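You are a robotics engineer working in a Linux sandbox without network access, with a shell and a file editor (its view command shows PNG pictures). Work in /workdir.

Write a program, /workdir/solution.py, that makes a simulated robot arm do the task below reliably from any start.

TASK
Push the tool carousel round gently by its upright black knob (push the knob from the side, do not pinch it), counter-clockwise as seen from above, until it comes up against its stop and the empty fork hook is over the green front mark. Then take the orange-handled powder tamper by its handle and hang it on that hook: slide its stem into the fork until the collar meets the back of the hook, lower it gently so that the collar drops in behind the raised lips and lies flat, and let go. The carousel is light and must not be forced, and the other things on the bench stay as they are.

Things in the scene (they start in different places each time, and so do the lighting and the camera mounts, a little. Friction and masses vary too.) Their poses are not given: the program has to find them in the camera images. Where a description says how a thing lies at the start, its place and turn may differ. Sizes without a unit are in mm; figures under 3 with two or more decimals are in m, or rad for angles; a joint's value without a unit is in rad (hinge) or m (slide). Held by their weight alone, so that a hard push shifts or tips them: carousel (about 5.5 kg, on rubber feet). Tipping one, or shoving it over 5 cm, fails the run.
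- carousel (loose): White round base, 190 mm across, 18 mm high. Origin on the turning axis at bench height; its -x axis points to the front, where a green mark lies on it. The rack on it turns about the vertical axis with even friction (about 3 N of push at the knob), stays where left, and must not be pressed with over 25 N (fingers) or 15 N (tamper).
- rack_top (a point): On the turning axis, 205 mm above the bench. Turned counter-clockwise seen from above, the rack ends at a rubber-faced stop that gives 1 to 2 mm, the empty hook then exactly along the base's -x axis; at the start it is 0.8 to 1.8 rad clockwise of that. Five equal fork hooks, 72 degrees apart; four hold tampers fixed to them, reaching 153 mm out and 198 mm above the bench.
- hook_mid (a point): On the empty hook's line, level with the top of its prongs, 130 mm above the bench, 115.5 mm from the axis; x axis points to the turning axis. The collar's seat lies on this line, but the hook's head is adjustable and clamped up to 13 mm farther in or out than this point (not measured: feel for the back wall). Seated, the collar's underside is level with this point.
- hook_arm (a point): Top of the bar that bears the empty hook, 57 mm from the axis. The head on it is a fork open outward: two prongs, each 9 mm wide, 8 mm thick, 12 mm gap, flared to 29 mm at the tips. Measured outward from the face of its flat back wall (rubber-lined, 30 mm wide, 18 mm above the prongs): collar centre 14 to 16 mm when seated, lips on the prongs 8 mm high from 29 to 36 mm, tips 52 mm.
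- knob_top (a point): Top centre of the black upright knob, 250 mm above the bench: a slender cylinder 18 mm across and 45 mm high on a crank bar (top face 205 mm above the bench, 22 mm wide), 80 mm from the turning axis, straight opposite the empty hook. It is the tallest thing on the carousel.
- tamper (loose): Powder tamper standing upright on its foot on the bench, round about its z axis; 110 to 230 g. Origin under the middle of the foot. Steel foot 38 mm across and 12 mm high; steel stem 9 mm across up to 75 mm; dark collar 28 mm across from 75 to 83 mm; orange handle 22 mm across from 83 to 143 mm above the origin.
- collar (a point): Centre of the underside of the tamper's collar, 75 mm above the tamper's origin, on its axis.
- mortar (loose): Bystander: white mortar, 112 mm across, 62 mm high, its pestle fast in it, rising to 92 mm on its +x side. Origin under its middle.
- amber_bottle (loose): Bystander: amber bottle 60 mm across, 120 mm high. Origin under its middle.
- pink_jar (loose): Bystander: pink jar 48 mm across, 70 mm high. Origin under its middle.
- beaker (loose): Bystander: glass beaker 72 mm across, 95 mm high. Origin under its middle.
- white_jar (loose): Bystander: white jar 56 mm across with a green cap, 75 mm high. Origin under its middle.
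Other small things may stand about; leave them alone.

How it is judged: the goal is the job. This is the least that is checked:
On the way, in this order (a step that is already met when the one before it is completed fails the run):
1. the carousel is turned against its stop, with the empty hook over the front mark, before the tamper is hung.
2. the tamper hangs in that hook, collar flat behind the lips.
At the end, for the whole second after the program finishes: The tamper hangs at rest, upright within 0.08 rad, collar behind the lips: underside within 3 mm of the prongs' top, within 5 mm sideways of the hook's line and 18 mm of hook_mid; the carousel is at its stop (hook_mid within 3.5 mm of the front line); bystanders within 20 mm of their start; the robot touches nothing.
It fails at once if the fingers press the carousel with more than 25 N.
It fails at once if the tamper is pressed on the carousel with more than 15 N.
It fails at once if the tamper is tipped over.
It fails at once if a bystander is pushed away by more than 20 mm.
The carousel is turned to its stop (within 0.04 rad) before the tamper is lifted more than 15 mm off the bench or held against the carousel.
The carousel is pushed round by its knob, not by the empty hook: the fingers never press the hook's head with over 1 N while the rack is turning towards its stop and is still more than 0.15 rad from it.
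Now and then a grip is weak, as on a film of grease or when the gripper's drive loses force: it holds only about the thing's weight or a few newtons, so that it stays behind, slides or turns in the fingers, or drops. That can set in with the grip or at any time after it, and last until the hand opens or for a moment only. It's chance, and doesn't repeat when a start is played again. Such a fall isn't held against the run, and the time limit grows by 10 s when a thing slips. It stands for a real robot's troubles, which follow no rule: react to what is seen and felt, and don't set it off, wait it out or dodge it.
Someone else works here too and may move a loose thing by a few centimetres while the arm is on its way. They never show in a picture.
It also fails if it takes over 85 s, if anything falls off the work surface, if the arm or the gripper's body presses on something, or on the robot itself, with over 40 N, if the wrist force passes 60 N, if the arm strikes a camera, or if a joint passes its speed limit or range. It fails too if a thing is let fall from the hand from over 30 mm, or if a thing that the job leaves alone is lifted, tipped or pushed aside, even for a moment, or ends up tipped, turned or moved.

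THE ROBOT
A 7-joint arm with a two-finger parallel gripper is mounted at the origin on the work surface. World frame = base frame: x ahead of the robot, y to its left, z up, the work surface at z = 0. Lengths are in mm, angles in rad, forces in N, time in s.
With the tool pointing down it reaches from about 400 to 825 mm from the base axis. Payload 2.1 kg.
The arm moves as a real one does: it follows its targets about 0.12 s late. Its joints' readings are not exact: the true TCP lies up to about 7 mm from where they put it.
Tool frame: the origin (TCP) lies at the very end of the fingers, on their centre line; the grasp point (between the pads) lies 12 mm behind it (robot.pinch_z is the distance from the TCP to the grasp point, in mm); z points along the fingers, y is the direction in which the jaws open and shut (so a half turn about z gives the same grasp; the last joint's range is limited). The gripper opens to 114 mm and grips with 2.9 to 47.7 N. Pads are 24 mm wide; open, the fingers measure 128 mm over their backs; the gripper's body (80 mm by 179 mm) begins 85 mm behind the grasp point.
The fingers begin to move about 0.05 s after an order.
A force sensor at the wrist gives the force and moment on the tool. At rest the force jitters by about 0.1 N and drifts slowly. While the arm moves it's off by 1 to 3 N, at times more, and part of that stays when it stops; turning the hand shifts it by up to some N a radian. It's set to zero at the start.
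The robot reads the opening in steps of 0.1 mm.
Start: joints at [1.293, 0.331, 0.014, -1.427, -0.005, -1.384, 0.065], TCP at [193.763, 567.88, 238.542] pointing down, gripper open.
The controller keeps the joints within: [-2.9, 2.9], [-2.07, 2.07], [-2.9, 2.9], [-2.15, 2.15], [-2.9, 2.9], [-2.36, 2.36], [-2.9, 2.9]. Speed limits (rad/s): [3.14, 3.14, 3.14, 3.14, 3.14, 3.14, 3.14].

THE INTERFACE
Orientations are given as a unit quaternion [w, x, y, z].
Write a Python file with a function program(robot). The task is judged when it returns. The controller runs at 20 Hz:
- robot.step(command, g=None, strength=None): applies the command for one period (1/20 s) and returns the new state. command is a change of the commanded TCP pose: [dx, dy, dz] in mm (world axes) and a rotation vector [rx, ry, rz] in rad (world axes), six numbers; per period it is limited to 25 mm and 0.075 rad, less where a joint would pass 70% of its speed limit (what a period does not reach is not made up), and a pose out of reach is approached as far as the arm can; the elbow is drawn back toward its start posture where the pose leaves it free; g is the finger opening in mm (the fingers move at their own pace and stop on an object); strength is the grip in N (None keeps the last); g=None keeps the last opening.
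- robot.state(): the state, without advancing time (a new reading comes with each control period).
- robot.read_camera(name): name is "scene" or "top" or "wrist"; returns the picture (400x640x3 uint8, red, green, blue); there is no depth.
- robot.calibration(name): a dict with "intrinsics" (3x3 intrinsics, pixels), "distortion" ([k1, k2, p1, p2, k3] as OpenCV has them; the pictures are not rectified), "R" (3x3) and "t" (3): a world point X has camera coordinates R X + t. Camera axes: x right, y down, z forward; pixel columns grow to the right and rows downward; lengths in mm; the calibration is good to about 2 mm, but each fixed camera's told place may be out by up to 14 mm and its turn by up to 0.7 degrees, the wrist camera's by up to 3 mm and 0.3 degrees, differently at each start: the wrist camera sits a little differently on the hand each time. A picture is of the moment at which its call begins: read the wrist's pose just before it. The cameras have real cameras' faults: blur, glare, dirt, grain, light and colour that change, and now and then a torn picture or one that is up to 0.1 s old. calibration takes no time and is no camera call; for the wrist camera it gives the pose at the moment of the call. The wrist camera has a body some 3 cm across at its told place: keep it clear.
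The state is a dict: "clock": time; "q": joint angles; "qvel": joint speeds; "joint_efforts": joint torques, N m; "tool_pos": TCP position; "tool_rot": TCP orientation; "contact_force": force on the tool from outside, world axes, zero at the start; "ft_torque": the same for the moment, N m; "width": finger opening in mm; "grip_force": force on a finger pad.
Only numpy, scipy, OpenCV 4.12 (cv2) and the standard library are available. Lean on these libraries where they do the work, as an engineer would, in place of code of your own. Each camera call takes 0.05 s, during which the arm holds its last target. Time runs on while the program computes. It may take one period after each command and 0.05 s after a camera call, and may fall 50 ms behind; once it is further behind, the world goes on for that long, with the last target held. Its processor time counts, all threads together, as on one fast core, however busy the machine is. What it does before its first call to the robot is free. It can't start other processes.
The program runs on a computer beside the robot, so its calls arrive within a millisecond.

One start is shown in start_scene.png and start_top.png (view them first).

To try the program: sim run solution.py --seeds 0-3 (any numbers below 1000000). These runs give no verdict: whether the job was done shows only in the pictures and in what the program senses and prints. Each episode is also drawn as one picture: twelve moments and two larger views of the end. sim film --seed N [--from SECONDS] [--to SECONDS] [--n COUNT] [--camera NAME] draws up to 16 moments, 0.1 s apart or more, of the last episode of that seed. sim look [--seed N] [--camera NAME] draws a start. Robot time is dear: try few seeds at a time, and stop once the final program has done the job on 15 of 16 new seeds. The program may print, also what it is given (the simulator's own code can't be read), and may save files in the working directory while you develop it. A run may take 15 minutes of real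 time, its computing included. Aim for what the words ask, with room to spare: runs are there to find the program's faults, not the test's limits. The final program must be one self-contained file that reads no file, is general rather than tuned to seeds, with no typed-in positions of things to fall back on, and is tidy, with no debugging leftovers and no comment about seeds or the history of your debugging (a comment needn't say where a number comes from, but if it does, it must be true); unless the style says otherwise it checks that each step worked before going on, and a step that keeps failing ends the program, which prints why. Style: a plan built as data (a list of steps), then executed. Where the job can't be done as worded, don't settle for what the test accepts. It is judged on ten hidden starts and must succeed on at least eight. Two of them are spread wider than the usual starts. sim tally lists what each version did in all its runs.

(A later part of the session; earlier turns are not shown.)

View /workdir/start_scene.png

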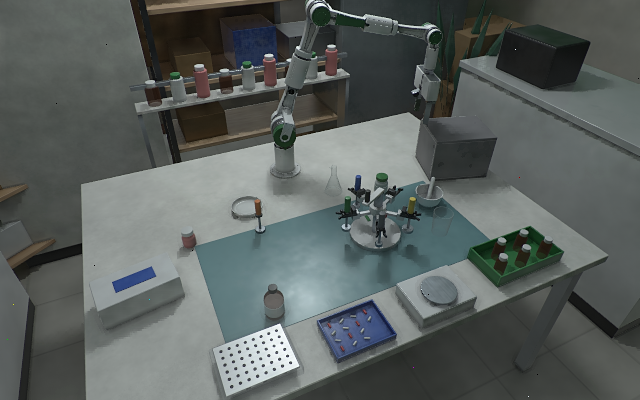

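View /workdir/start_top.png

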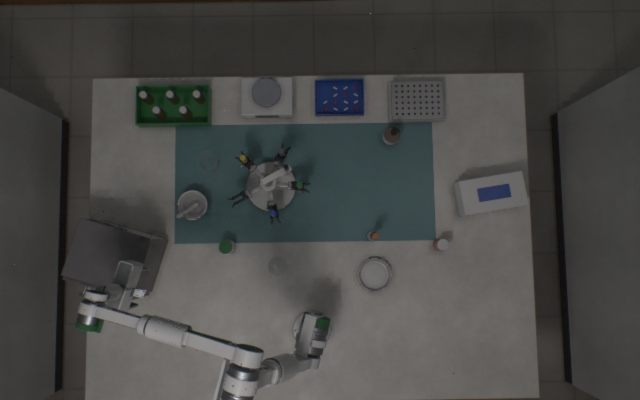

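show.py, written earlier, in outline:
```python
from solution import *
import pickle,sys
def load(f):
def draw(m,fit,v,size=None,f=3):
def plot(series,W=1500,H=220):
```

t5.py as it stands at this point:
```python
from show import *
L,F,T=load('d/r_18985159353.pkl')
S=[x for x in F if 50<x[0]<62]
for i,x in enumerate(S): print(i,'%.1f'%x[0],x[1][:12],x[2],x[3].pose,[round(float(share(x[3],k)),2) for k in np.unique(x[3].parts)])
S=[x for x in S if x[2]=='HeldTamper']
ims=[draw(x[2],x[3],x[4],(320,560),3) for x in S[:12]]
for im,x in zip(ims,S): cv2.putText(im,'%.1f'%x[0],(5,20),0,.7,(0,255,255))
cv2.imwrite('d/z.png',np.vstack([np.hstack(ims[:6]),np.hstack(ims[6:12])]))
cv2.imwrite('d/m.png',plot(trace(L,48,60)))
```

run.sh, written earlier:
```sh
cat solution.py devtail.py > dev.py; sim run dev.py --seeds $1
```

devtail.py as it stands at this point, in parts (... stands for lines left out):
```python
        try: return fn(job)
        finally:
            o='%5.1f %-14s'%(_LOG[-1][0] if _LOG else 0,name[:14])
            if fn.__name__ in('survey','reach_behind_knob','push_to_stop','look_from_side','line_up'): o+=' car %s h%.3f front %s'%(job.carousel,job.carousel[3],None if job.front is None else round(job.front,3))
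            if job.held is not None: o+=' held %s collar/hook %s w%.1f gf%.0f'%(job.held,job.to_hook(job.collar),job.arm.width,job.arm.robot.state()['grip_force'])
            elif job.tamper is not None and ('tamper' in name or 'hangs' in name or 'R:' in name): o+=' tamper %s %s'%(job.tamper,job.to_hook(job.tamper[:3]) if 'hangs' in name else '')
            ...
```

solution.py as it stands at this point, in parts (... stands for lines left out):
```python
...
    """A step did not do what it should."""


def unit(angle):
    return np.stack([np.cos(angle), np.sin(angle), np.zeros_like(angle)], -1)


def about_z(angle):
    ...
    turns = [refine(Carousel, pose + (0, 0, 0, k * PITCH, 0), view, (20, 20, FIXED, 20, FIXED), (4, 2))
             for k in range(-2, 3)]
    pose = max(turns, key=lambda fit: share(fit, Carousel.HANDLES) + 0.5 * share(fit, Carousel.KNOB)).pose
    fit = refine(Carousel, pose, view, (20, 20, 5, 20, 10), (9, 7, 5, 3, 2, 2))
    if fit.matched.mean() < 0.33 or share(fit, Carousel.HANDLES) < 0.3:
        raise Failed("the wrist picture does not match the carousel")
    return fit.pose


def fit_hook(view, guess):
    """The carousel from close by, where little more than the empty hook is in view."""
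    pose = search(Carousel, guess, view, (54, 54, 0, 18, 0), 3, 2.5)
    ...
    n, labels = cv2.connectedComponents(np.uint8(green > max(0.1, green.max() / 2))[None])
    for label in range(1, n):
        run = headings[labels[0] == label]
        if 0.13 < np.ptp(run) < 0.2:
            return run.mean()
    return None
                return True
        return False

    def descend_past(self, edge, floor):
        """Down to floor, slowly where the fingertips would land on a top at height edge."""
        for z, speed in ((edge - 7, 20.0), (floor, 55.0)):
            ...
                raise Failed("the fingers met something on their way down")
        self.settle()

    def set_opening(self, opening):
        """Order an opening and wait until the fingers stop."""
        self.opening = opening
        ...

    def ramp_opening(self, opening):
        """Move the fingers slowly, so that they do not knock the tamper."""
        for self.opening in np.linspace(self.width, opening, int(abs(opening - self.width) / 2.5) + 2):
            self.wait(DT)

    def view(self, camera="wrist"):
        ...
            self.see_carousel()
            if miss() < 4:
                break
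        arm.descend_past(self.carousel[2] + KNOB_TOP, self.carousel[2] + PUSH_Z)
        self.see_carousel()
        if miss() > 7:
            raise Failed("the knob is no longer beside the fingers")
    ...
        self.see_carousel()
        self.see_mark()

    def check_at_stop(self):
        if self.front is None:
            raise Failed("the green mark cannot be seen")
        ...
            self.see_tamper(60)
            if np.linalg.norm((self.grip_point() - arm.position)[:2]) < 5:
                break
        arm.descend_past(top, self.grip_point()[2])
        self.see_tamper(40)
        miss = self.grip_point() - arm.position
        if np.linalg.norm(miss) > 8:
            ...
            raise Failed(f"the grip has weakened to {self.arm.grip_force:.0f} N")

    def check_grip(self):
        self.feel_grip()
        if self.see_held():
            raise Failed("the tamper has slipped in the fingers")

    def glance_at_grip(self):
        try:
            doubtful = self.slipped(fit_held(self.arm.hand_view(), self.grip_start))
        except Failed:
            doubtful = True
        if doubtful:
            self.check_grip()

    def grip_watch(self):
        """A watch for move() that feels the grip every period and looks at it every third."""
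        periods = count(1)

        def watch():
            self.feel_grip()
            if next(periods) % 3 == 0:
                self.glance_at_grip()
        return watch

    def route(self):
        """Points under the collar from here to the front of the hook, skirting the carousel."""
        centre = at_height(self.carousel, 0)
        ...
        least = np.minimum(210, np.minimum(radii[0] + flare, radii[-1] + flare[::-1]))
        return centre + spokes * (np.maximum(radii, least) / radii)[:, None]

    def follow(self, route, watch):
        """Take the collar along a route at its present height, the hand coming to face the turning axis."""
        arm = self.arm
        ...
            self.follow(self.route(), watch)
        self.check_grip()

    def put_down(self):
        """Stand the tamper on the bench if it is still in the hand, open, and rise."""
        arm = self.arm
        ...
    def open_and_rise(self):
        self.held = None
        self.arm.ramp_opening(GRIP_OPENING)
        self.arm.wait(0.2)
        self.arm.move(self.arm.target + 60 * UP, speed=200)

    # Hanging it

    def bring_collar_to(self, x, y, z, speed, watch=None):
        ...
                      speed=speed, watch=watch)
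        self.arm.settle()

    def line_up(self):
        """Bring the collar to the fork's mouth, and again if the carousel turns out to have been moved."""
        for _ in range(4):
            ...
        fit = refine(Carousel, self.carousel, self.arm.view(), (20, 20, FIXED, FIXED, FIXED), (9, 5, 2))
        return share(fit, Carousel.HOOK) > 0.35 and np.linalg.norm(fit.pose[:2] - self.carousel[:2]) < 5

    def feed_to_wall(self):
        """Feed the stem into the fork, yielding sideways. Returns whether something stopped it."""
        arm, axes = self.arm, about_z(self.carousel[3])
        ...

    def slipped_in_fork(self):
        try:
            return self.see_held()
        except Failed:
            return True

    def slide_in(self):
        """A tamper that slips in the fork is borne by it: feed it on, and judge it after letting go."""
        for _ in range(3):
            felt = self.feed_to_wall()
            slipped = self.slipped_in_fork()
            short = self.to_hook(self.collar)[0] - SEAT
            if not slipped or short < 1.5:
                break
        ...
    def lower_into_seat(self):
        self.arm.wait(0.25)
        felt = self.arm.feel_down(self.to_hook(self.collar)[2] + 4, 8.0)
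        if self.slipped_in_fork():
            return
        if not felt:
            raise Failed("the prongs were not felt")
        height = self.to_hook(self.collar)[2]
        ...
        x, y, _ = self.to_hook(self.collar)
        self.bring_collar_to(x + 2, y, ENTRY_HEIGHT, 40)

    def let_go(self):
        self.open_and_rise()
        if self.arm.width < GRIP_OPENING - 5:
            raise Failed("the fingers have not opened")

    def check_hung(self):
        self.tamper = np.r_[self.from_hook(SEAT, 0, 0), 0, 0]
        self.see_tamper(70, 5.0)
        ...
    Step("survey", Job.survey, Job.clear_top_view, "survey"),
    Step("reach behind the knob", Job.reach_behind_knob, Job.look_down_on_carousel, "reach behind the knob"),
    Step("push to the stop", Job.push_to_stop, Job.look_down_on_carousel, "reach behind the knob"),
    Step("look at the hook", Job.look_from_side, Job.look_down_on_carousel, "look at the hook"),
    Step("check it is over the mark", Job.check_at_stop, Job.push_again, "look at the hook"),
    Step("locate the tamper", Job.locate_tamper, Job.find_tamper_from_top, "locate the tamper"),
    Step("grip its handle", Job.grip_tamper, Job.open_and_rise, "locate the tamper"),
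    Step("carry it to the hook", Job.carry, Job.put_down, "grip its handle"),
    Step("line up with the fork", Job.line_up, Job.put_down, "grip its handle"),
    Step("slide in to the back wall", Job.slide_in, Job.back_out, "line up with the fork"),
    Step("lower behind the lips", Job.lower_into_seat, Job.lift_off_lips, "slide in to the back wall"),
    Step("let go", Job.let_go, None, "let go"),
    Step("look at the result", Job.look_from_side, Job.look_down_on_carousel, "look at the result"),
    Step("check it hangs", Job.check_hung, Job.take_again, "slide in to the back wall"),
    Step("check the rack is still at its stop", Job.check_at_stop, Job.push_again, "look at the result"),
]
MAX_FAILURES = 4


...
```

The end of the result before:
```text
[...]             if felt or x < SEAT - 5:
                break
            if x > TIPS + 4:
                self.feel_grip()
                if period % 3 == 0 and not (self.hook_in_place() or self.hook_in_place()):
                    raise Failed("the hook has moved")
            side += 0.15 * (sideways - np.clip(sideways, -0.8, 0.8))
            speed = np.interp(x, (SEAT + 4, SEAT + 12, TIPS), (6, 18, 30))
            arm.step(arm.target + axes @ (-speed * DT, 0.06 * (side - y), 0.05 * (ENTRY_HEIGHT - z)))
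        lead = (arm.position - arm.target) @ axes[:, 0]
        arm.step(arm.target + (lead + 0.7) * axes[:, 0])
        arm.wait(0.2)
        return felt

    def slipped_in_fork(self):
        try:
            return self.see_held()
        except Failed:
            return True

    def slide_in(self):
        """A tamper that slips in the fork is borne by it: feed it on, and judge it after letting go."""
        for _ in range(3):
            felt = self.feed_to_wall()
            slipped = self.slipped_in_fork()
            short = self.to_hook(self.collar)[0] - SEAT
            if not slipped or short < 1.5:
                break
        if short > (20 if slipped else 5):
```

```bash
cd /workdir; python3 - <<'E'
s=open('solution.py').read()
def rep(a,b):
    global s
    assert s.count(a)==1,a
    s=s.replace(a,b)
rep('''        try:
            self.see_held()
        except Failed:
            self.open_and_rise()
            return "look at the result"
        return None
''','''        try:
            self.see_held()
        except Failed:
            if x < TIPS:    # it may have stayed on the hook
                self.open_and_rise()
                return "look at the result"
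        return None
''')
rep('''    def let_go(self):
        self.open_and_rise()
        if self.arm.width < GRIP_OPENING - 5:
            raise Failed("the fingers have not opened")

''','')
rep('''        self.arm.wait(0.2)
        self.arm.move(self.arm.target + 60''','''        self.arm.wait(0.2)
        if self.arm.width < GRIP_OPENING - 8:
            raise Failed("the fingers have not opened")
        self.arm.move(self.arm.target + 60''')
rep("Job.let_go","Job.open_and_rise")
rep('''        for self.opening in np.linspace(self.width, opening, int(abs(opening - self.width) / 2.5) + 2):
''','''        for width in np.linspace(self.width, opening, int(abs(opening - self.width) / 2.5) + 2):
            self.opening = width
''')
open('solution.py','w').write(s)
E
sed 's/blocked = gaps.min() < .*/blocked = True/' solution.py | cat - devtail.py > dev.py; sim run dev.py --seeds 23
```

```text
seed 23: ran (59.92 s, 2.32 s of it while the program computed)
  peaks (forces smoothed over 0.04 s; joint_speed as a share of its limit): {'wrist_N': 8.17, 'joint_speed': 0.6}; upsets: ['carousel was moved 27 mm at 8.7 s']
  printed:
    d/r_19506541258.pkl
      4.4 survey         car [535.52 165.61   3.84   1.78  -9.05] h1.783 front None
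     12.8 reach behind t car [560.16 186.37   4.88   1.78  -7.81] h1.781 front None
     24.3 push to the st car [560.16 186.37   4.88   2.95  -7.81] h2.951 front None
     26.5 look at the ho car [558.38 181.61   4.12   2.93  -9.34] h2.926 front 2.921
     30.1 locate the tam tamper [ 401.25 -418.9    79.12   -0.     -0.  ] 
     35.4 grip its handl held [  2.74  -1.19 -26.11] collar/hook [-66.08 619.45 -55.  ] w21.2 gf40
     45.3 carry it to th held [  2.74  -1.19 -26.11] collar/hook [75.05  0.13 85.02] w21.2 gf40
     46.9 line up with t car [556.86 181.51   4.12   2.93  -9.34] h2.929 front 2.921 held [  2.74  -1.19 -26.11] collar/hook [75.47  0.34 12.76] w21.2 gf40
     51.4 slide in to th held [  2.74  -1.19 -26.11] collar/hook [14.54  0.67 12.92] w21.2 gf40
     53.6 lower behind t held [  2.74  -1.19 -26.11] collar/hook [14.91  0.08 -0.37] w21.2 gf40
     58.0 look at the re car [558.49 181.61   4.47   2.93  -9.49] h2.926 front 2.923
     58.0 check it hangs tamper [455.68 204.18 134.47   0.02  -0.  ] [14.25 -0.03 -0.  ]
    Done after 58.5 s: the tamper hangs on the hook.
seed 23 drawn, picture: /workdir/pics/film_21_23.png
1 run
```

```bash
cd /workdir; md5sum solution.py; sim run solution.py --seeds 1000-1003; sim run solution.py --seeds 1004-1007
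```

```text
ebf5cf516fbd57e0be8891aea917e5b9  solution.py
seed 1000: ran (55.22 s, 1.42 s of it while the program computed)
  peaks (forces smoothed over 0.04 s; joint_speed as a share of its limit): {'wrist_N': 8.27, 'joint_speed': 0.43}; upsets: ['carousel was moved 30 mm at 7.1 s']
  printed:
    Done after 53.9 s: the tamper hangs on the hook.
seed 1001: ran (62.38 s, 1.48 s of it while the program computed)
  peaks (forces smoothed over 0.04 s; joint_speed as a share of its limit): {'wrist_N': 8.68, 'joint_speed': 0.46}; upsets: ['carousel was moved 31 mm at 42.2 s']
  printed:
    44.4 s, slide in to the back wall: no back wall was felt
    Done after 61.1 s: the tamper hangs on the hook.
seed 1002: ran (53.48 s, 1.38 s of it while the program computed)
  peaks (forces smoothed over 0.04 s; joint_speed as a share of its limit): {'wrist_N': 7.9, 'joint_speed': 0.49}
  printed:
    Done after 52.2 s: the tamper hangs on the hook.
seed 1003: ran (85.62 s, 4.07 s of it while the program computed)
  peaks (forces smoothed over 0.04 s; joint_speed as a share of its limit): {'wrist_N': 7.53, 'joint_speed': 0.4}; upsets: ['carousel was moved 34 mm at 9.0 s']
  printed:
    26.4 s, check it is over the mark: the green mark cannot be seen
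    38.4 s, check it is over the mark: the green mark cannot be seen
    63.9 s, carry it to the hook: the tamper has slipped in the fingers
    Done after 84.3 s: the tamper hangs on the hook.
seed 1000 drawn, picture: /workdir/pics/film_25_1000.png
seed 1001 drawn, picture: /workdir/pics/film_25_1001.png
seed 1002 drawn, picture: /workdir/pics/film_25_1002.png
seed 1003 drawn, picture: /workdir/pics/film_25_1003.png
4 run
seed 1004: ran (60.51 s, 2.21 s of it while the program computed)
  peaks (forces smoothed over 0.04 s; joint_speed as a share of its limit): {'wrist_N': 26.86, 'joint_speed': 0.55}; upsets: ['carousel was moved 32 mm at 11.9 s']
  printed:
    12.4 s, reach behind the knob: the fingers met something on their way down
    Done after 59.2 s: the tamper hangs on the hook.
seed 1005: ran (49.93 s, 1.63 s of it while the program computed)
  peaks (forces smoothed over 0.04 s; joint_speed as a share of its limit): {'wrist_N': 8.09, 'joint_speed': 0.44}
  printed:
    Done after 48.6 s: the tamper hangs on the hook.
seed 1006: ran (57.14 s, 1.49 s of it while the program computed)
  peaks (forces smoothed over 0.04 s; joint_speed as a share of its limit): {'wrist_N': 7.71, 'joint_speed': 0.46}; upsets: ['carousel was moved 27 mm at 40.3 s']
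  printed:
    28.8 s, carry it to the hook: the grip has weakened to 4 N
    Done after 55.8 s: the tamper hangs on the hook.
seed 1007: stopped at 95.01 s: out of time (95.01 s, 3.21 s of it while the program computed)
  peaks (forces smoothed over 0.04 s; joint_speed as a share of its limit): {'wrist_N': 8.55, 'joint_speed': 0.42}; upsets: ['carousel was moved 19 mm at 7.8 s']
  printed:
    47.5 s, line up with the fork: the wrist picture does not match the empty hook
    55.1 s, carry it to the hook: the wrist picture does not match the empty hook
    62.2 s, grip its handle: the wrist picture does not match the tamper
    71.9 s, carry it to the hook: the wrist picture does not match the empty hook
    82.1 s, line up with the fork: the wrist picture does not match the empty hook
    91.1 s, carry it to the hook: the wrist picture does not match the empty hook
seed 1004 drawn, picture: /workdir/pics/film_29_1004.png
seed 1005 drawn, picture: /workdir/pics/film_29_1005.png
seed 1006 drawn, picture: /workdir/pics/film_29_1006.png
seed 1007 drawn, picture: /workdir/pics/film_29_1007.png
4 run
```

```bash
cd /workdir; sim film --seed 1004 --from 11.2 --to 12.7 --n 16 --camera wrist; sim film --seed 1001 --from 41.4 --to 45.9 --n 16 --camera wrist; sed -e 's/^MAX_FAILURES = 4/MAX_FAILURES = 1/' solution.py | cat - devtail.py > dev.py; sim run dev.py --seeds 1003;  sim run dev.py --seeds 1007
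```

```text
picture: /workdir/pics/part_3_1004.png
picture: /workdir/pics/part_4_1001.png
seed 1003: ran (34.63 s, 1.97 s of it while the program computed)
  peaks (forces smoothed over 0.04 s; joint_speed as a share of its limit): {'wrist_N': 7.48, 'joint_speed': 0.41}; upsets: ['carousel was moved 34 mm at 9.0 s']
  printed:
    d/r_19818606842.pkl
      5.0 survey         car [648.42  39.25   1.24   2.16  -6.08] h2.159 front None
     13.2 reach behind t car [636.21  72.57   2.77   2.16  -0.09] h2.159 front None
     24.1 push to the st car [636.21  72.57   2.77   3.22  -0.09] h3.220 front None
     26.2 look at the ho car [635.27  68.07   1.23   3.2   -5.97] h3.204 front 3.199
     28.5 locate the tam tamper [ 395.63 -275.58   76.23   -0.     -0.  ] 
     33.1 grip its handl held [  2.84  -0.56 -25.99] collar/hook [166.02 328.45 -55.01] w21.7 gf9
     33.1 carry it to th held [  2.84  -0.56 -25.99] collar/hook [166.02 328.45 -55.01] w21.7 gf9
    33.3 s, carry it to the hook: the grip has weakened to 9 N
    Giving up: 'carry it to the hook' keeps failing.
seed 1003 drawn, picture: /workdir/pics/film_30_1003.png
1 run
seed 1007: ran (44.38 s, 2.23 s of it while the program computed)
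  peaks (forces smoothed over 0.04 s; joint_speed as a share of its limit): {'wrist_N': 7.99, 'joint_speed': 0.42}; upsets: ['carousel was moved 19 mm at 7.7 s']
  printed:
    d/r_19869213624.pkl
      4.8 survey         car [623.29  46.94   1.51   1.76 -10.67] h1.759 front None
     13.0 reach behind t car [632.92  62.67   1.13   1.76 -31.85] h1.755 front None
     25.1 push to the st car [632.92  62.67   1.13   3.03 -31.85] h3.030 front None
     27.2 look at the ho car [633.26  62.39   1.98   2.97 -23.27] h2.967 front 2.96
     30.3 locate the tam tamper [ 525.39 -231.85   76.98   -0.     -0.  ] 
     34.8 grip its handl held [  2.81   0.47 -25.61] collar/hook [-21.04 308.6  -54.99] w21.2 gf40
     42.3 carry it to th held [  2.81   0.47 -25.61] collar/hook [ 77.24  -2.34 -36.61] w21.2 gf42
     42.3 line up with t car [632.17  62.07   1.98   2.97 -23.27] h2.973 front 2.96 held [  2.81   0.47 -25.61] collar/hook [ 77.24  -2.34 -36.62] w21.2 gf42
    42.9 s, line up with the fork: the wrist picture does not match the empty hook
    Giving up: 'line up with the fork' keeps failing.
seed 1007 drawn, picture: /workdir/pics/film_31_1007.png
1 run
```

```bash
cd /workdir; cat > t5.py <<'E'
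from show import *
L,F,T=load('d/r_19869213624.pkl'); L2,F2,_=load('d/r_19818606842.pkl')
C=[x for x in F if x[2]=='Carousel']; C2=[x for x in F2 if x[2]=='Carousel']
for i,x in enumerate(C): print(i,'%.1f'%x[0],x[1][:12],x[3].pose,[round(float(share(x[3],k)),2) for k in range(5)])
S=[C[0],[x for x in C if x[1].startswith('look')][0],[x for x in C if x[1].startswith('carry')][0],C[-1],C2[0],C2[-1]]
ims=[draw(x[2],x[3],x[4],None,1.5) for x in S]
cv2.imwrite('d/z.png',np.vstack([np.hstack(ims[i:i+2]) for i in (0,2,4)]))
for x in (C2[-1],C2[0],C2[2],C[2]):
    view,carousel=x[4],x[3].pose
    headings = carousel[3] + np.arange(-0.5, 2.4, 0.005)
    points = carousel[:3] + 18 * UP + np.arange(66, 86, 2)[:, None, None] * unit(headings)
    colour = sample(view.log_colour(0.7), view.project(points))
    green = np.median(colour[..., 1] - np.maximum(colour[..., 0], colour[..., 2]), 0); green-=np.median(green)
    i=green.argmax(); print(headings[i],green[max(i-30,0):i+30:2].round(2))
E
python3 t5.py
```

View /workdir/d/z.png

View /workdir/pics/part_3_1004.png

View /workdir/pics/part_4_1001.png

```text
0 5.1 survey [623.267  46.93    1.471   1.758 -10.652] [0.7, 0.75, 1.0, 1.0, 0.67]
1 5.3 survey [623.319  46.946   1.553   1.759 -10.69 ] [0.69, 0.75, 1.0, 1.0, 0.67]
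2 8.7 reach behind [633.083  62.932   0.606   1.757 -23.231] [0.49, 0.79, 0.85, 0.35, 0.73]
3 8.9 reach behind [633.338  62.732   0.422   1.755 -22.118] [0.51, 0.75, 0.82, 0.39, 0.6]
4 10.9 reach behind [633.083  62.677   1.427   1.756 -32.895] [0.47, 0.58, 0.77, 0.35, 0.67]
5 11.1 reach behind [633.01   62.66    1.453   1.756 -30.804] [0.49, 0.58, 0.83, 0.27, 0.67]
6 13.2 reach behind [632.366  63.003   1.228   1.76  -31.849] [0.34, 0.58, 0.69, 0.17, 0.77]
7 13.3 reach behind [633.469  62.329   1.03    1.751 -31.849] [0.47, 0.33, 0.55, 0.25, 0.58]
8 27.4 look at the  [633.299  62.413   1.721   2.967 -23.29 ] [0.66, 0.0, 0.84, 0.56, 0.79]
9 27.6 look at the  [633.221  62.364   2.236   2.968 -23.256] [0.64, 0.0, 0.88, 0.56, 0.79]
10 40.3 carry it to  [618.79   64.566   1.979   2.975 -23.273] [0.07, 0.0, 0.25, 0.95, 0.25]
11 40.4 carry it to  [632.3    61.815   1.979   2.971 -23.273] [0.7, 0.0, 0.33, 0.45, 0.0]
12 40.5 carry it to  [632.039  62.33    1.979   2.976 -23.273] [0.65, 0.0, 0.33, 0.5, 0.0]
13 42.5 line up with [631.942  62.362   1.979   2.931 -23.273] [0.78, 0.0, 0.0, 0.42, 0.0]
14 42.6 line up with [631.934  62.378   1.979   2.93  -23.273] [0.78, 0.0, 0.0, 0.44, 0.0]
15 42.7 line up with [631.901  62.336   1.979   2.93  -23.273] [0.81, 0.0, 0.0, 0.39, 0.0]
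16 42.8 line up with [631.908  62.238   1.979   2.929 -23.273] [0.81, 0.0, 0.0, 0.39, 0.0]
17 42.9 line up with [631.928  62.31    1.979   2.93  -23.273] [0.78, 0.0, 0.0, 0.42, 0.0]
3.219149859324921 [ 0.02  0.03  0.04  0.05  0.09  0.14  0.24  0.33  0.4   0.43  0.45  0.45  0.46  0.46  0.47  0.47  0.47  0.46  0.43  0.32  0.2   0.09  0.03 -0.01 -0.01 -0.01 -0.01 -0.01
 -0.01 -0.  ]
3.2241755526612295 [-0.01 -0.01 -0.    0.02  0.07  0.14  0.24  0.37  0.45  0.52  0.55  0.56  0.56  0.58  0.6   0.61  0.61  0.58  0.5   0.39  0.25  0.15  0.09  0.05  0.03  0.01  0.    0.01
  0.01  0.01]
3.030082292467399 [0.09 0.09 0.08 0.09 0.09 0.09 0.1  0.11 0.11 0.12 0.12 0.12 0.12 0.13 0.13 0.14 0.13 0.13 0.12 0.12 0.12 0.12 0.12 0.12 0.11 0.11 0.1  0.09 0.08 0.09]
2.851927411267954 [0.1  0.11 0.13 0.12 0.12 0.12 0.11 0.11 0.11 0.11 0.12 0.14 0.15 0.15 0.15 0.15 0.15 0.15 0.15 0.15 0.15 0.14 0.13 0.13 0.12 0.11 0.1  0.11 0.09 0.06]
```

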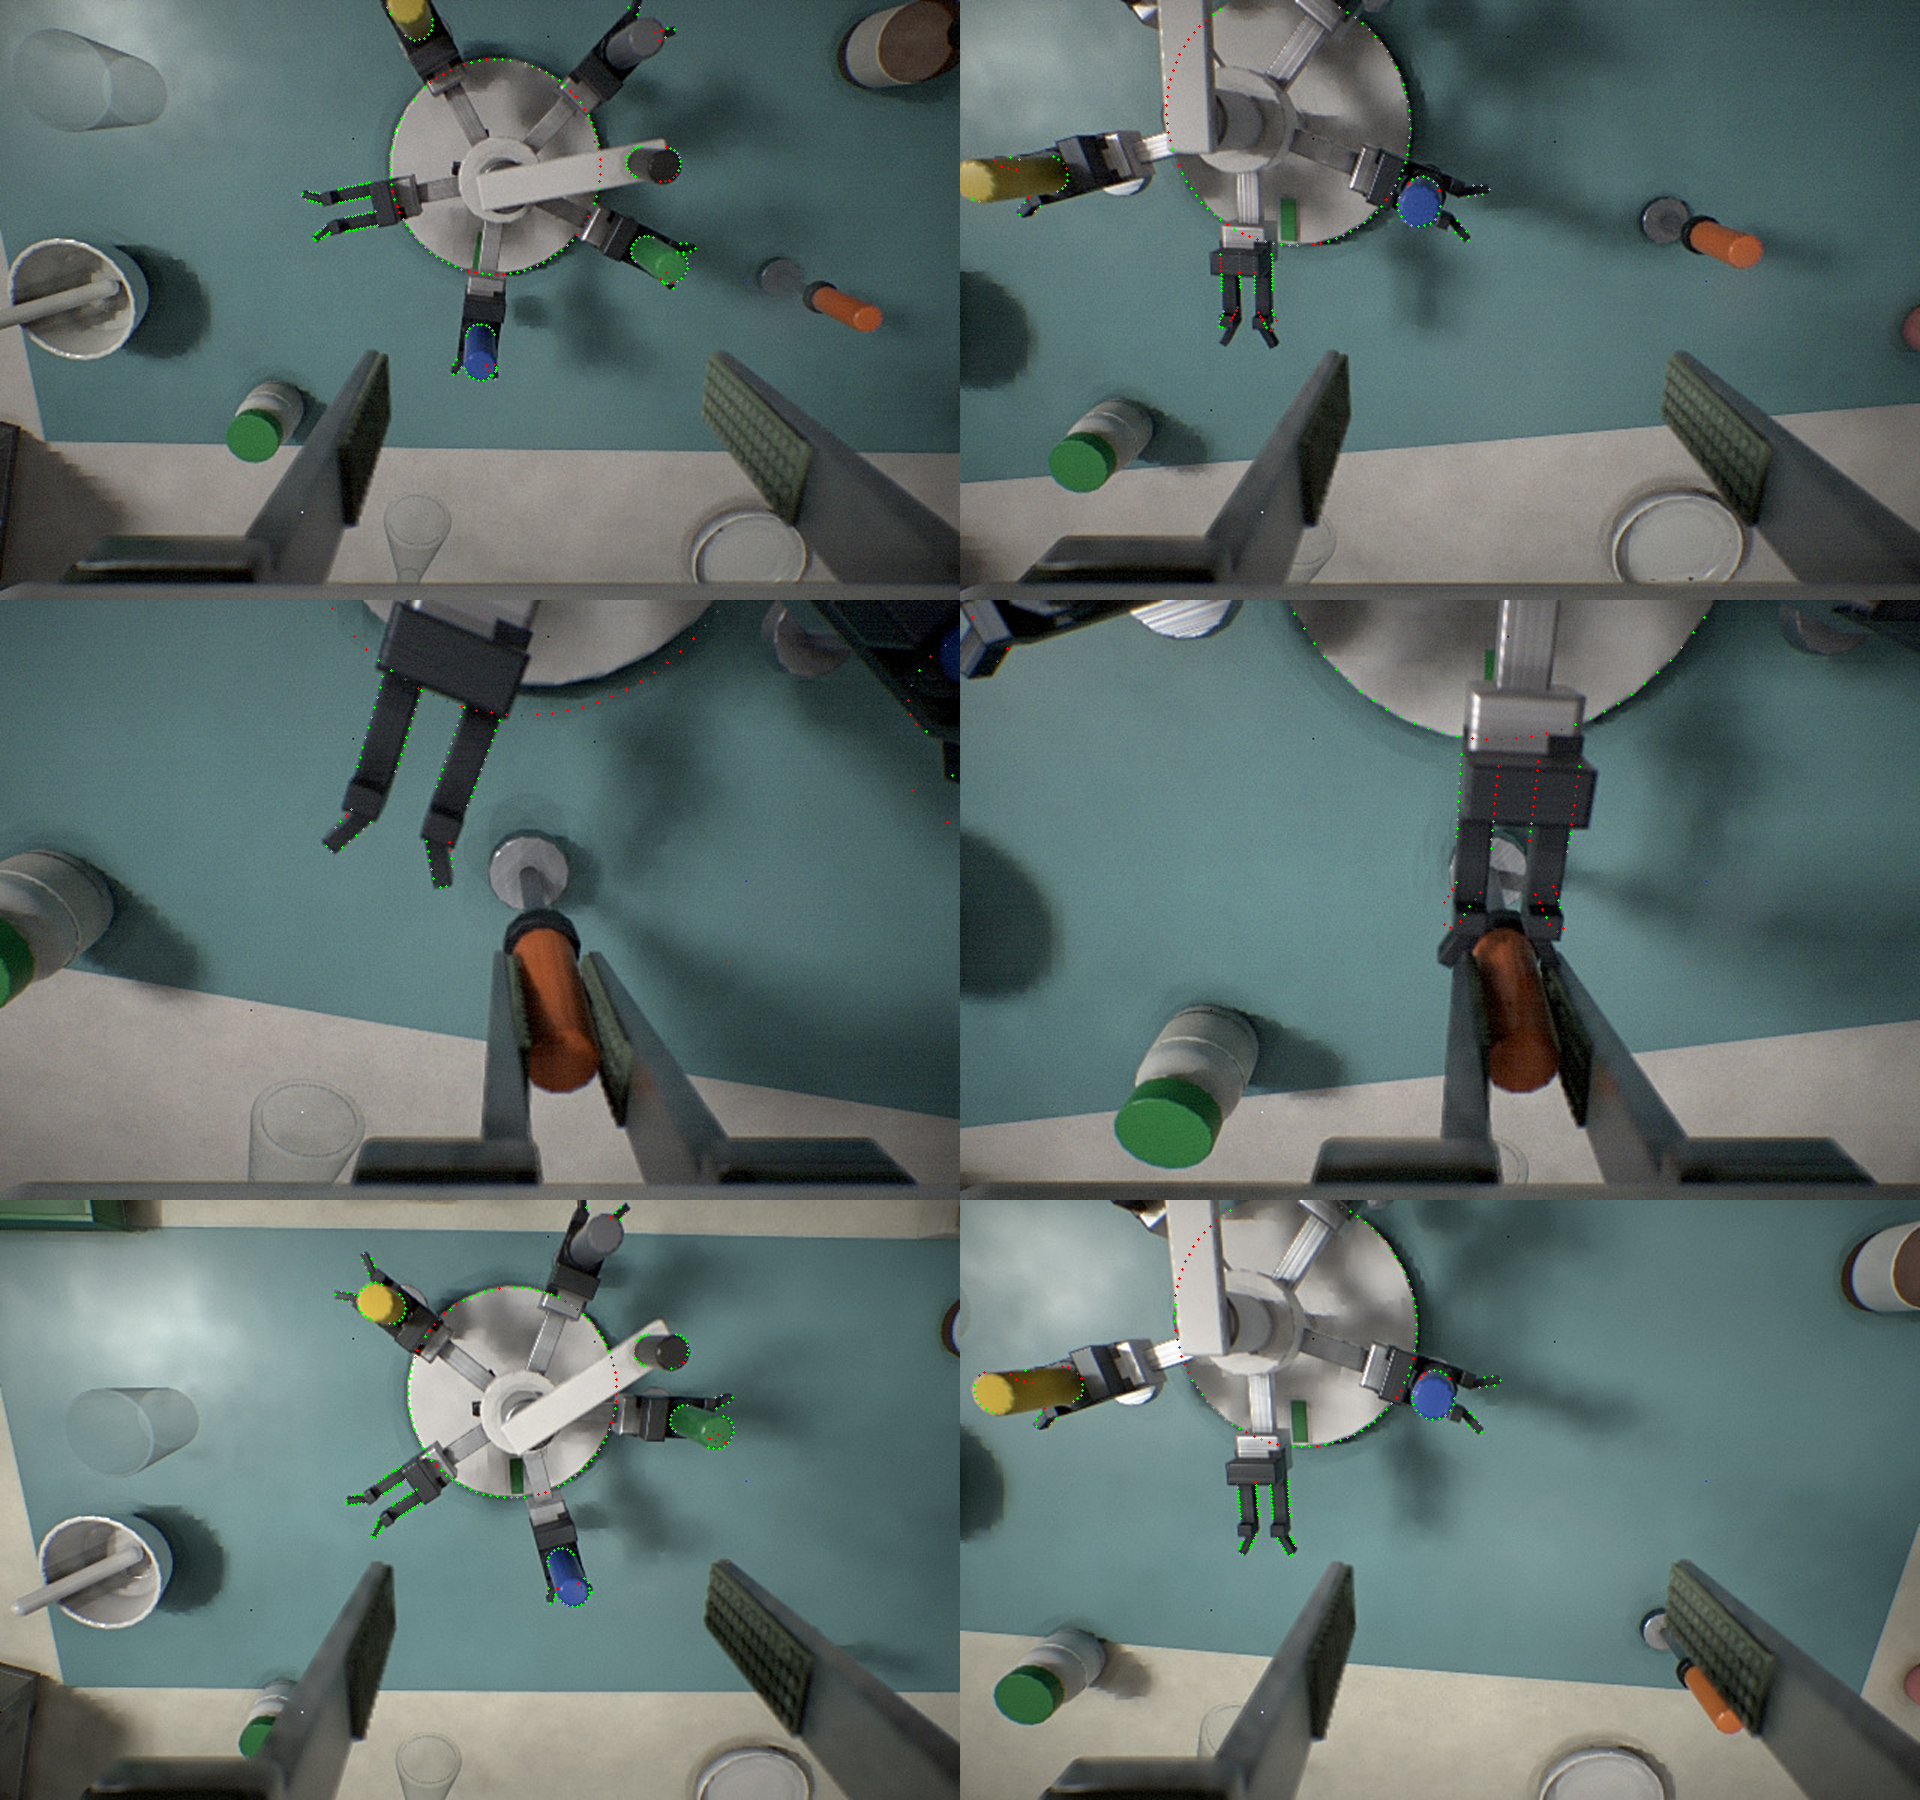

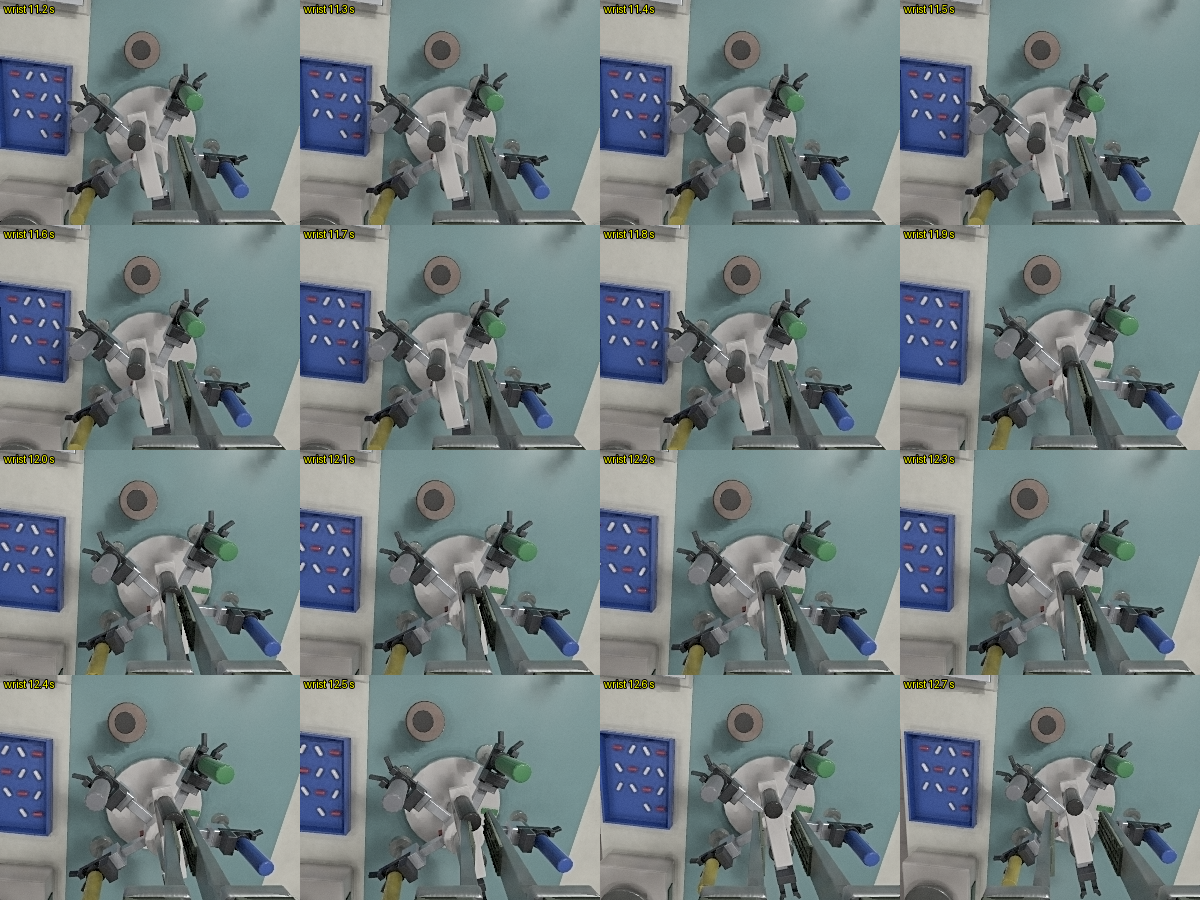

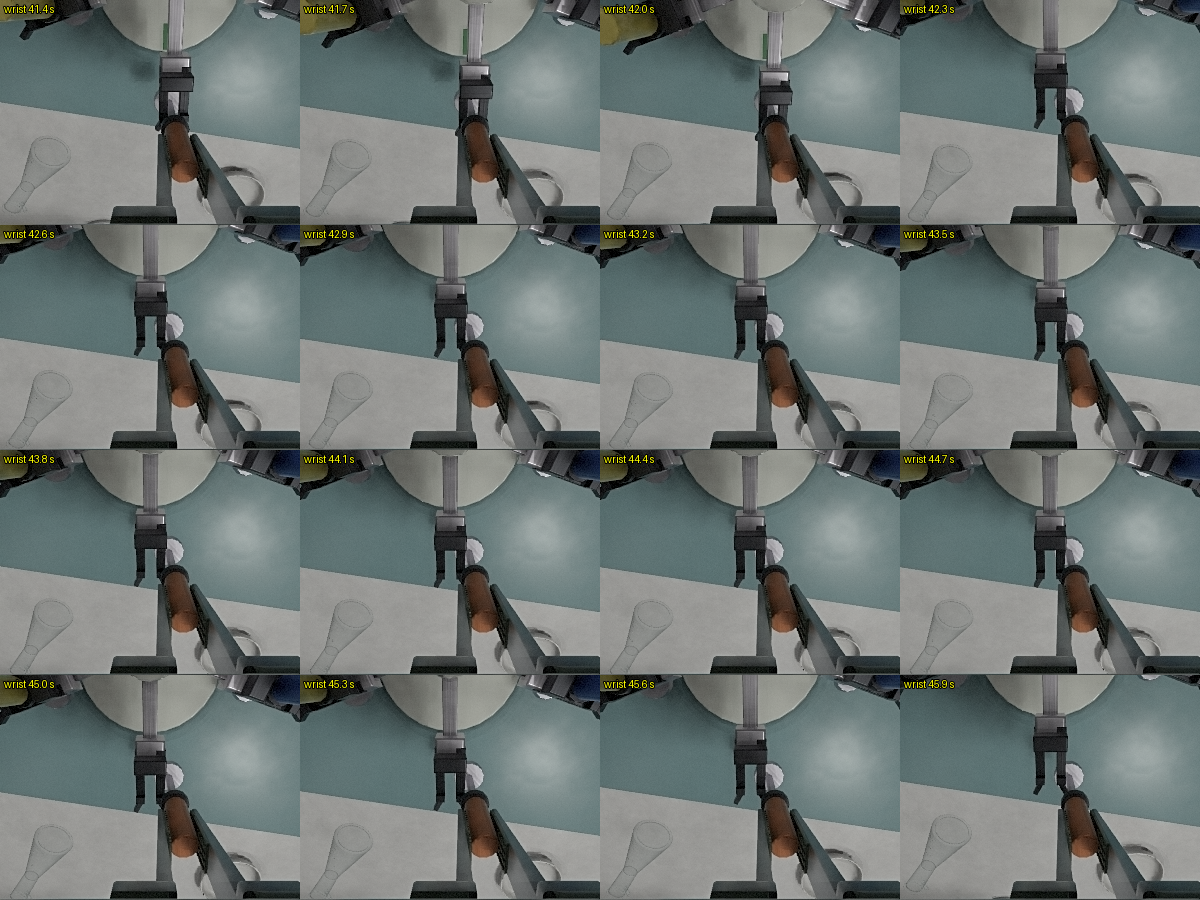

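```bash
cd /workdir; python3 - <<'E'
s=open('solution.py').read()
def rep(a,b):
    global s
    assert s.count(a)==1,a
    s=s.replace(a,b)
def between(a,b,new):
    global s
    i=s.index(a); j=s.index(b,i) if b else len(s); s=s[:i]+new+s[j:]
rep("(20, 20, 5, 20, 10), (9, 7","(20, 20, 5, 20, FIXED), (9, 7")
rep('''def fit_hook(view''','''def fit_head(view, guess):
    """The carousel with the setting of the hook's head, from a view in which nothing hides the hook."""
    pose = search(Carousel, np.r_[guess[:4], 0], view, (0, 0, 0, 0, 16), 1, 1.0)
    fit = refine(Carousel, pose, view, (20, 20, 5, 20, 10), (3, 2, 2))
    if share(fit, Carousel.HOOK) < 0.55:
        raise Failed("the wrist picture does not match the empty hook")
    return fit.pose


def fit_hook(view''')
rep("0.13 < np.ptp(run) < 0.2","0.105 < np.ptp(run) < 0.19")
between("    def descend_past","    def set_opening",'''    def descend(self, z, speed):
        """Down to height z, with nothing expected in the way."""
        if self.feel_down(self.target[2] - z, speed, 3.0):
            self.move(self.target + 15 * UP)
            raise Failed("the fingers met something on their way down")

''')
rep("        arm.descend_past(self.carousel[2] + KNOB_TOP, self.carousel[2] + PUSH_Z)\n","        arm.descend(self.carousel[2] + PUSH_Z, 18.0)\n        arm.settle()\n")
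rep("        arm.descend_past(top, self.grip_point()[2])\n","        arm.descend(top - 12, 22.0)\n        arm.descend(self.grip_point()[2], 45.0)\n        arm.settle()\n")
rep("        return self.feel_down" if 0 else '''    def check_at_stop(self):''','''    def measure_hook(self):
        self.look_from_side()
        self.see_carousel(fit_head)

    def check_at_stop(self):''')
rep('Step("look at the hook", Job.look_from_side','Step("look at the hook", Job.measure_hook')
between("    def follow(self","    def put_down",'''    def follow(self, route, speed, watch):
        """Take the collar along a route at its present height, the hand coming to face the turning axis."""
        arm = self.arm
        yaws = np.linspace(arm.yaw, self.facing_axis(route[-1]), len(route))
        arm.move(*[at_height(point - about_z(yaw) @ self.held, arm.target[2]) for point, yaw in zip(route, yaws)],
                 yaw=yaws[-1], speed=speed, watch=watch)
        arm.settle()

    def carry(self):
        """To near the hook: close above the bench, where a slip does least harm, unless something is in the way."""
        arm, route = self.arm, self.route()
        gaps = np.linalg.norm(route[:, None] - self.things, axis=2).min(1, initial=np.inf)
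        blocked = gaps.min() < min(55, gaps[0] - 5)
        self.feel_grip()
        arm.move(arm.target + LOW_CARRY * UP, speed=100, watch=self.grip_watch())
        arm.wait(0.1)
        self.check_grip()
        if blocked:
            arm.move(arm.target + (HIGH_CARRY - LOW_CARRY) * UP, speed=200, watch=self.grip_watch())
        outer = route[np.linalg.norm(route - route[-1], axis=1) > 55]
        if len(outer) > 1:
            self.follow(outer, 150, None if blocked else self.grip_watch())

''')
between("    def grip_watch(self)","    def route(self)",'''    def grip_watch(self, hook_too=False):
        """A watch for move() that feels the grip every period and glances at things every third."""
        periods = count(1)

        def watch():
            self.feel_grip()
            if next(periods) % 3 == 0:
                self.glance_at_grip()
                if hook_too:
                    self.check_not_moved()
        return watch

''')
between("    def line_up(self)","    def feed_to_wall",'''    def check_not_moved(self):
        """A quick look at the hook, or at the base where the tamper hides the hook."""
        for _ in range(2):
            view = self.arm.view()
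            pose = search(Carousel, self.carousel, view, (9, 9, 0, 0, 0), 3, 2.5)
            fit = refine(Carousel, pose, view, (20, 20, FIXED, FIXED, FIXED), (6, 3, 2))
            seen = max(share(fit, Carousel.HOOK), share(fit, Carousel.BASE)) > 0.45
            if seen and np.linalg.norm(fit.pose[:2] - self.carousel[:2]) < 10:
                return
        raise Moved("the carousel has been moved")

    def line_up(self):
        """Bring the collar to the fork's mouth, looking at the hook afresh before each move."""
        for _ in range(7):
            self.see_carousel(fit_hook)
            x, y, z = self.to_hook(self.collar)
            try:
                if x < STANDOFF - 5 and abs(y) < 60:
                    self.follow([self.collar, self.from_hook(STANDOFF, y, z)], 80, self.grip_watch())
                elif np.hypot(x - STANDOFF, y) > 5:
                    self.follow(self.route(), 100, self.grip_watch(hook_too=True))
                elif abs(z - ENTRY_HEIGHT) > 3:
                    self.bring_collar_to(STANDOFF, 0, ENTRY_HEIGHT, 150, self.grip_watch())
                else:
                    self.check_grip()
                    return
            except Moved:
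                self.arm.settle()
        raise Failed("the hook is not where it was seen")

''')
rep('''                self.feel_grip()
                if period % 3 == 0 and not (self.hook_in_place() or self.hook_in_place()):
                    raise Failed("the hook has moved")
''','''                self.feel_grip()
            if x > SEAT + 10 and period % 4 == 0:
                self.check_not_moved()
''')
rep('''            felt = self.feed_to_wall()
''','''            felt = self.feed_to_wall()
            self.check_not_moved()
''')
rep('''        if self.slipped_in_fork():
            return
''','''        self.check_not_moved()
        if self.slipped_in_fork():
            return
''')
rep('''

def unit(angle)''','''

class Moved(Failed):
    """The carousel is no longer where it was seen."""


def unit(angle)''')
open('solution.py','w').write(s)
s=open('devtail.py').read()
rep("'look_from_side',","'look_from_side','measure_hook',")
open('devtail.py','w').write(s)
E
awk 'length>120{print FILENAME": "FNR}' solution.py
cat > t9.py <<'E'
from show import *
import glob
for f in sorted(glob.glob('d/r_19*'))+glob.glob('d/r_187*'):
    L,F,T=load(f); o=[]
    for x in F:
        if x[2]=='Carousel' and x[1].startswith('look at the h'):
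            p=fit_carousel(x[4],np.r_[x[3].pose[:4],0]); q=fit_head(x[4],p); o.append((round(float(x[3].pose[4]),1),round(float(q[4]),1),round(float(find_mark(x[4],q)-q[3]),3)))
    print(f,o)
E
python3 t9.py; for s in 1007 1004 1001; do bash run.sh $s; done
```

```text
d/r_19113224824.pkl [(-12.9, -13.0, -0.003), (-12.8, -12.6, 0.0)]
d/r_19286735700.pkl [(10.7, 10.8, 0.0), (10.7, 10.6, 0.0)]
d/r_19369701879.pkl [(-13.0, -13.0, 0.005), (-13.0, -12.4, 0.002)]
d/r_19506541258.pkl [(-9.4, -9.3, -0.007), (-9.3, -9.3, -0.005)]
d/r_19818606842.pkl [(-5.9, -5.5, -0.005), (-6.0, -5.7, -0.007)]
d/r_19869213624.pkl [(-23.3, -10.9, -0.007), (-23.3, -11.0, -0.005)]
d/r_18713560939.pkl [(-10.5, -10.4, 0.0), (-10.3, -10.0, 0.0)]
d/r_18798085877.pkl [(-11.2, -11.4, -0.005), (-11.2, -11.2, -0.005)]
seed 1007: ran (66.52 s, 2.57 s of it while the program computed)
  peaks (forces smoothed over 0.04 s; joint_speed as a share of its limit): {'wrist_N': 7.98, 'joint_speed': 0.42}; upsets: ['carousel was moved 19 mm at 7.7 s']
  printed:
    d/r_20032771232.pkl
      4.8 survey         car [623.3   46.96   1.61   1.76  -0.  ] h1.758 front None
     13.3 reach behind t car [633.01  62.7    1.81   1.76  -0.  ] h1.756 front None
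     25.5 push to the st car [633.01  62.7    1.81   3.03  -0.  ] h3.030 front None
     27.6 look at the ho car [633.21  62.22   2.21   2.97 -10.99] h2.968 front 2.965
     30.8 locate the tam tamper [ 525.45 -231.84   77.21   -0.     -0.  ] 
     35.5 grip its handl held [  2.9    0.48 -25.62] collar/hook [-33.2  308.26 -54.99] w21.2 gf40
     40.9 carry it to th held [  2.9    0.48 -25.62] collar/hook [ 91.54  62.97 -36.68] w21.2 gf40
     44.7 line up with t car [630.57  62.08   2.21   2.97 -10.99] h2.970 front 2.965 held [  2.9    0.48 -25.62] collar/hook [73.91  0.18 12.92] w21.2 gf40
     49.6 slide in to th held [  2.9    0.48 -25.62] collar/hook [14.31  0.02 12.46] w21.2 gf40
    49.7 s, slide in to the back wall: the carousel has been moved
     52.6 R:back_out     held [  2.9    0.48 -25.62] collar/hook [75.    0.05 13.01] w21.2 gf40
     52.6 line up with t car [631.29  62.33   2.21   2.97 -10.99] h2.973 front 2.965 held [  2.9    0.48 -25.62] collar/hook [75.68 -0.23 13.02] w21.2 gf40
     57.6 slide in to th held [  2.9    0.48 -25.62] collar/hook [15.06  0.12 12.53] w21.2 gf40
     59.9 lower behind t held [  2.9    0.48 -25.62] collar/hook [15.28  0.16  0.02] w21.2 gf40
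     64.4 look at the re car [633.09  62.12   2.07   2.97 -10.99] h2.967 front 2.959
     64.4 check it hangs tamper [529.92  80.24 132.07   0.02   0.01] [15.24  0.09 -0.  ]
    Done after 65.0 s: the tamper hangs on the hook.
seed 1007 drawn, picture: /workdir/pics/film_32_1007.png
1 run
seed 1004: stopped at 13.76 s: joint 7 passed its speed limit (13.76 s, 1.1 s of it while the program computed)
  peaks (forces smoothed over 0.04 s; joint_speed as a share of its limit): {'wrist_N': 58.86, 'joint_speed': 2.99}; upsets: ['carousel was moved 32 mm at 12.7 s']
  printed:
    d/r_20151049719.pkl
      5.6 survey         car [ 646.71 -107.66    4.14    1.89   -0.  ] h1.887 front None
     13.2 reach behind t car [ 649.81 -102.74    5.15    1.89   -0.  ] h1.888 front None
    13.2 s, reach behind the knob: the fingers met something on their way down
     13.8 R:look_down_on tamper [ 434.71 -411.66   79.14    0.      0.  ] 
seed 1004 drawn, picture: /workdir/pics/film_33_1004.png
1 run
seed 1001: ran (64.83 s, 2.53 s of it while the program computed)
  peaks (forces smoothed over 0.04 s; joint_speed as a share of its limit): {'wrist_N': 9.27, 'joint_speed': 0.46}; upsets: ['carousel was moved 31 mm at 44.2 s']
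  printed:
    d/r_20173863011.pkl
      5.2 survey         car [554.78 -40.65   1.12   1.58  -0.  ] h1.581 front 3.309
     13.0 reach behind t car [557.77 -34.2    2.24   1.58   0.  ] h1.580 front 3.309
     22.9 push to the st car [557.77 -34.2    2.24   3.32   0.  ] h3.316 front 3.309
     25.0 look at the ho car [556.8  -42.44   0.28   3.3    7.74] h3.300 front 3.303
     27.5 locate the tam tamper [ 417.84 -405.92   75.28   -0.     -0.  ] 
     32.5 grip its handl held [  2.93  -2.59 -25.76] collar/hook [ 85.25 336.75 -55.  ] w21.2 gf40
     37.5 carry it to th held [  2.93  -2.59 -25.76] collar/hook [ 92.36  60.53 -36.86] w21.2 gf40
     41.0 line up with t car [556.11 -42.79   0.29   3.3    7.75] h3.300 front 3.303 held [  2.93  -2.59 -25.76] collar/hook [75.13 -0.26 13.06] w21.2 gf40
     46.2 slide in to th held [  2.93  -2.59 -25.76] collar/hook [ 9.85  0.55 13.04] w21.2 gf40
    46.3 s, slide in to the back wall: the carousel has been moved
     49.4 R:back_out     held [  2.93  -2.59 -25.76] collar/hook [74.97  0.54 13.  ] w21.2 gf40
     51.0 line up with t car [573.34 -16.46   0.29   3.3    7.75] h3.300 front 3.303 held [  2.93  -2.59 -25.76] collar/hook [75.19  0.19 13.  ] w21.2 gf40
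     55.9 slide in to th held [  2.93  -2.59 -25.76] collar/hook [14.91  0.93 12.86] w21.2 gf40
     58.2 lower behind t held [  2.93  -2.59 -25.76] collar/hook [15.18  0.13 -0.67] w21.2 gf40
     62.7 look at the re car [574.19 -16.05   0.43   3.3    7.75] h3.300 front 3.3
     62.7 check it hangs tamper [452.64 -35.53 130.43   0.01   0.01] [14.85  0.08 -0.  ]
    Done after 63.3 s: the tamper hangs on the hook.
seed 1001 drawn, picture: /workdir/pics/film_34_1001.png
1 run
```

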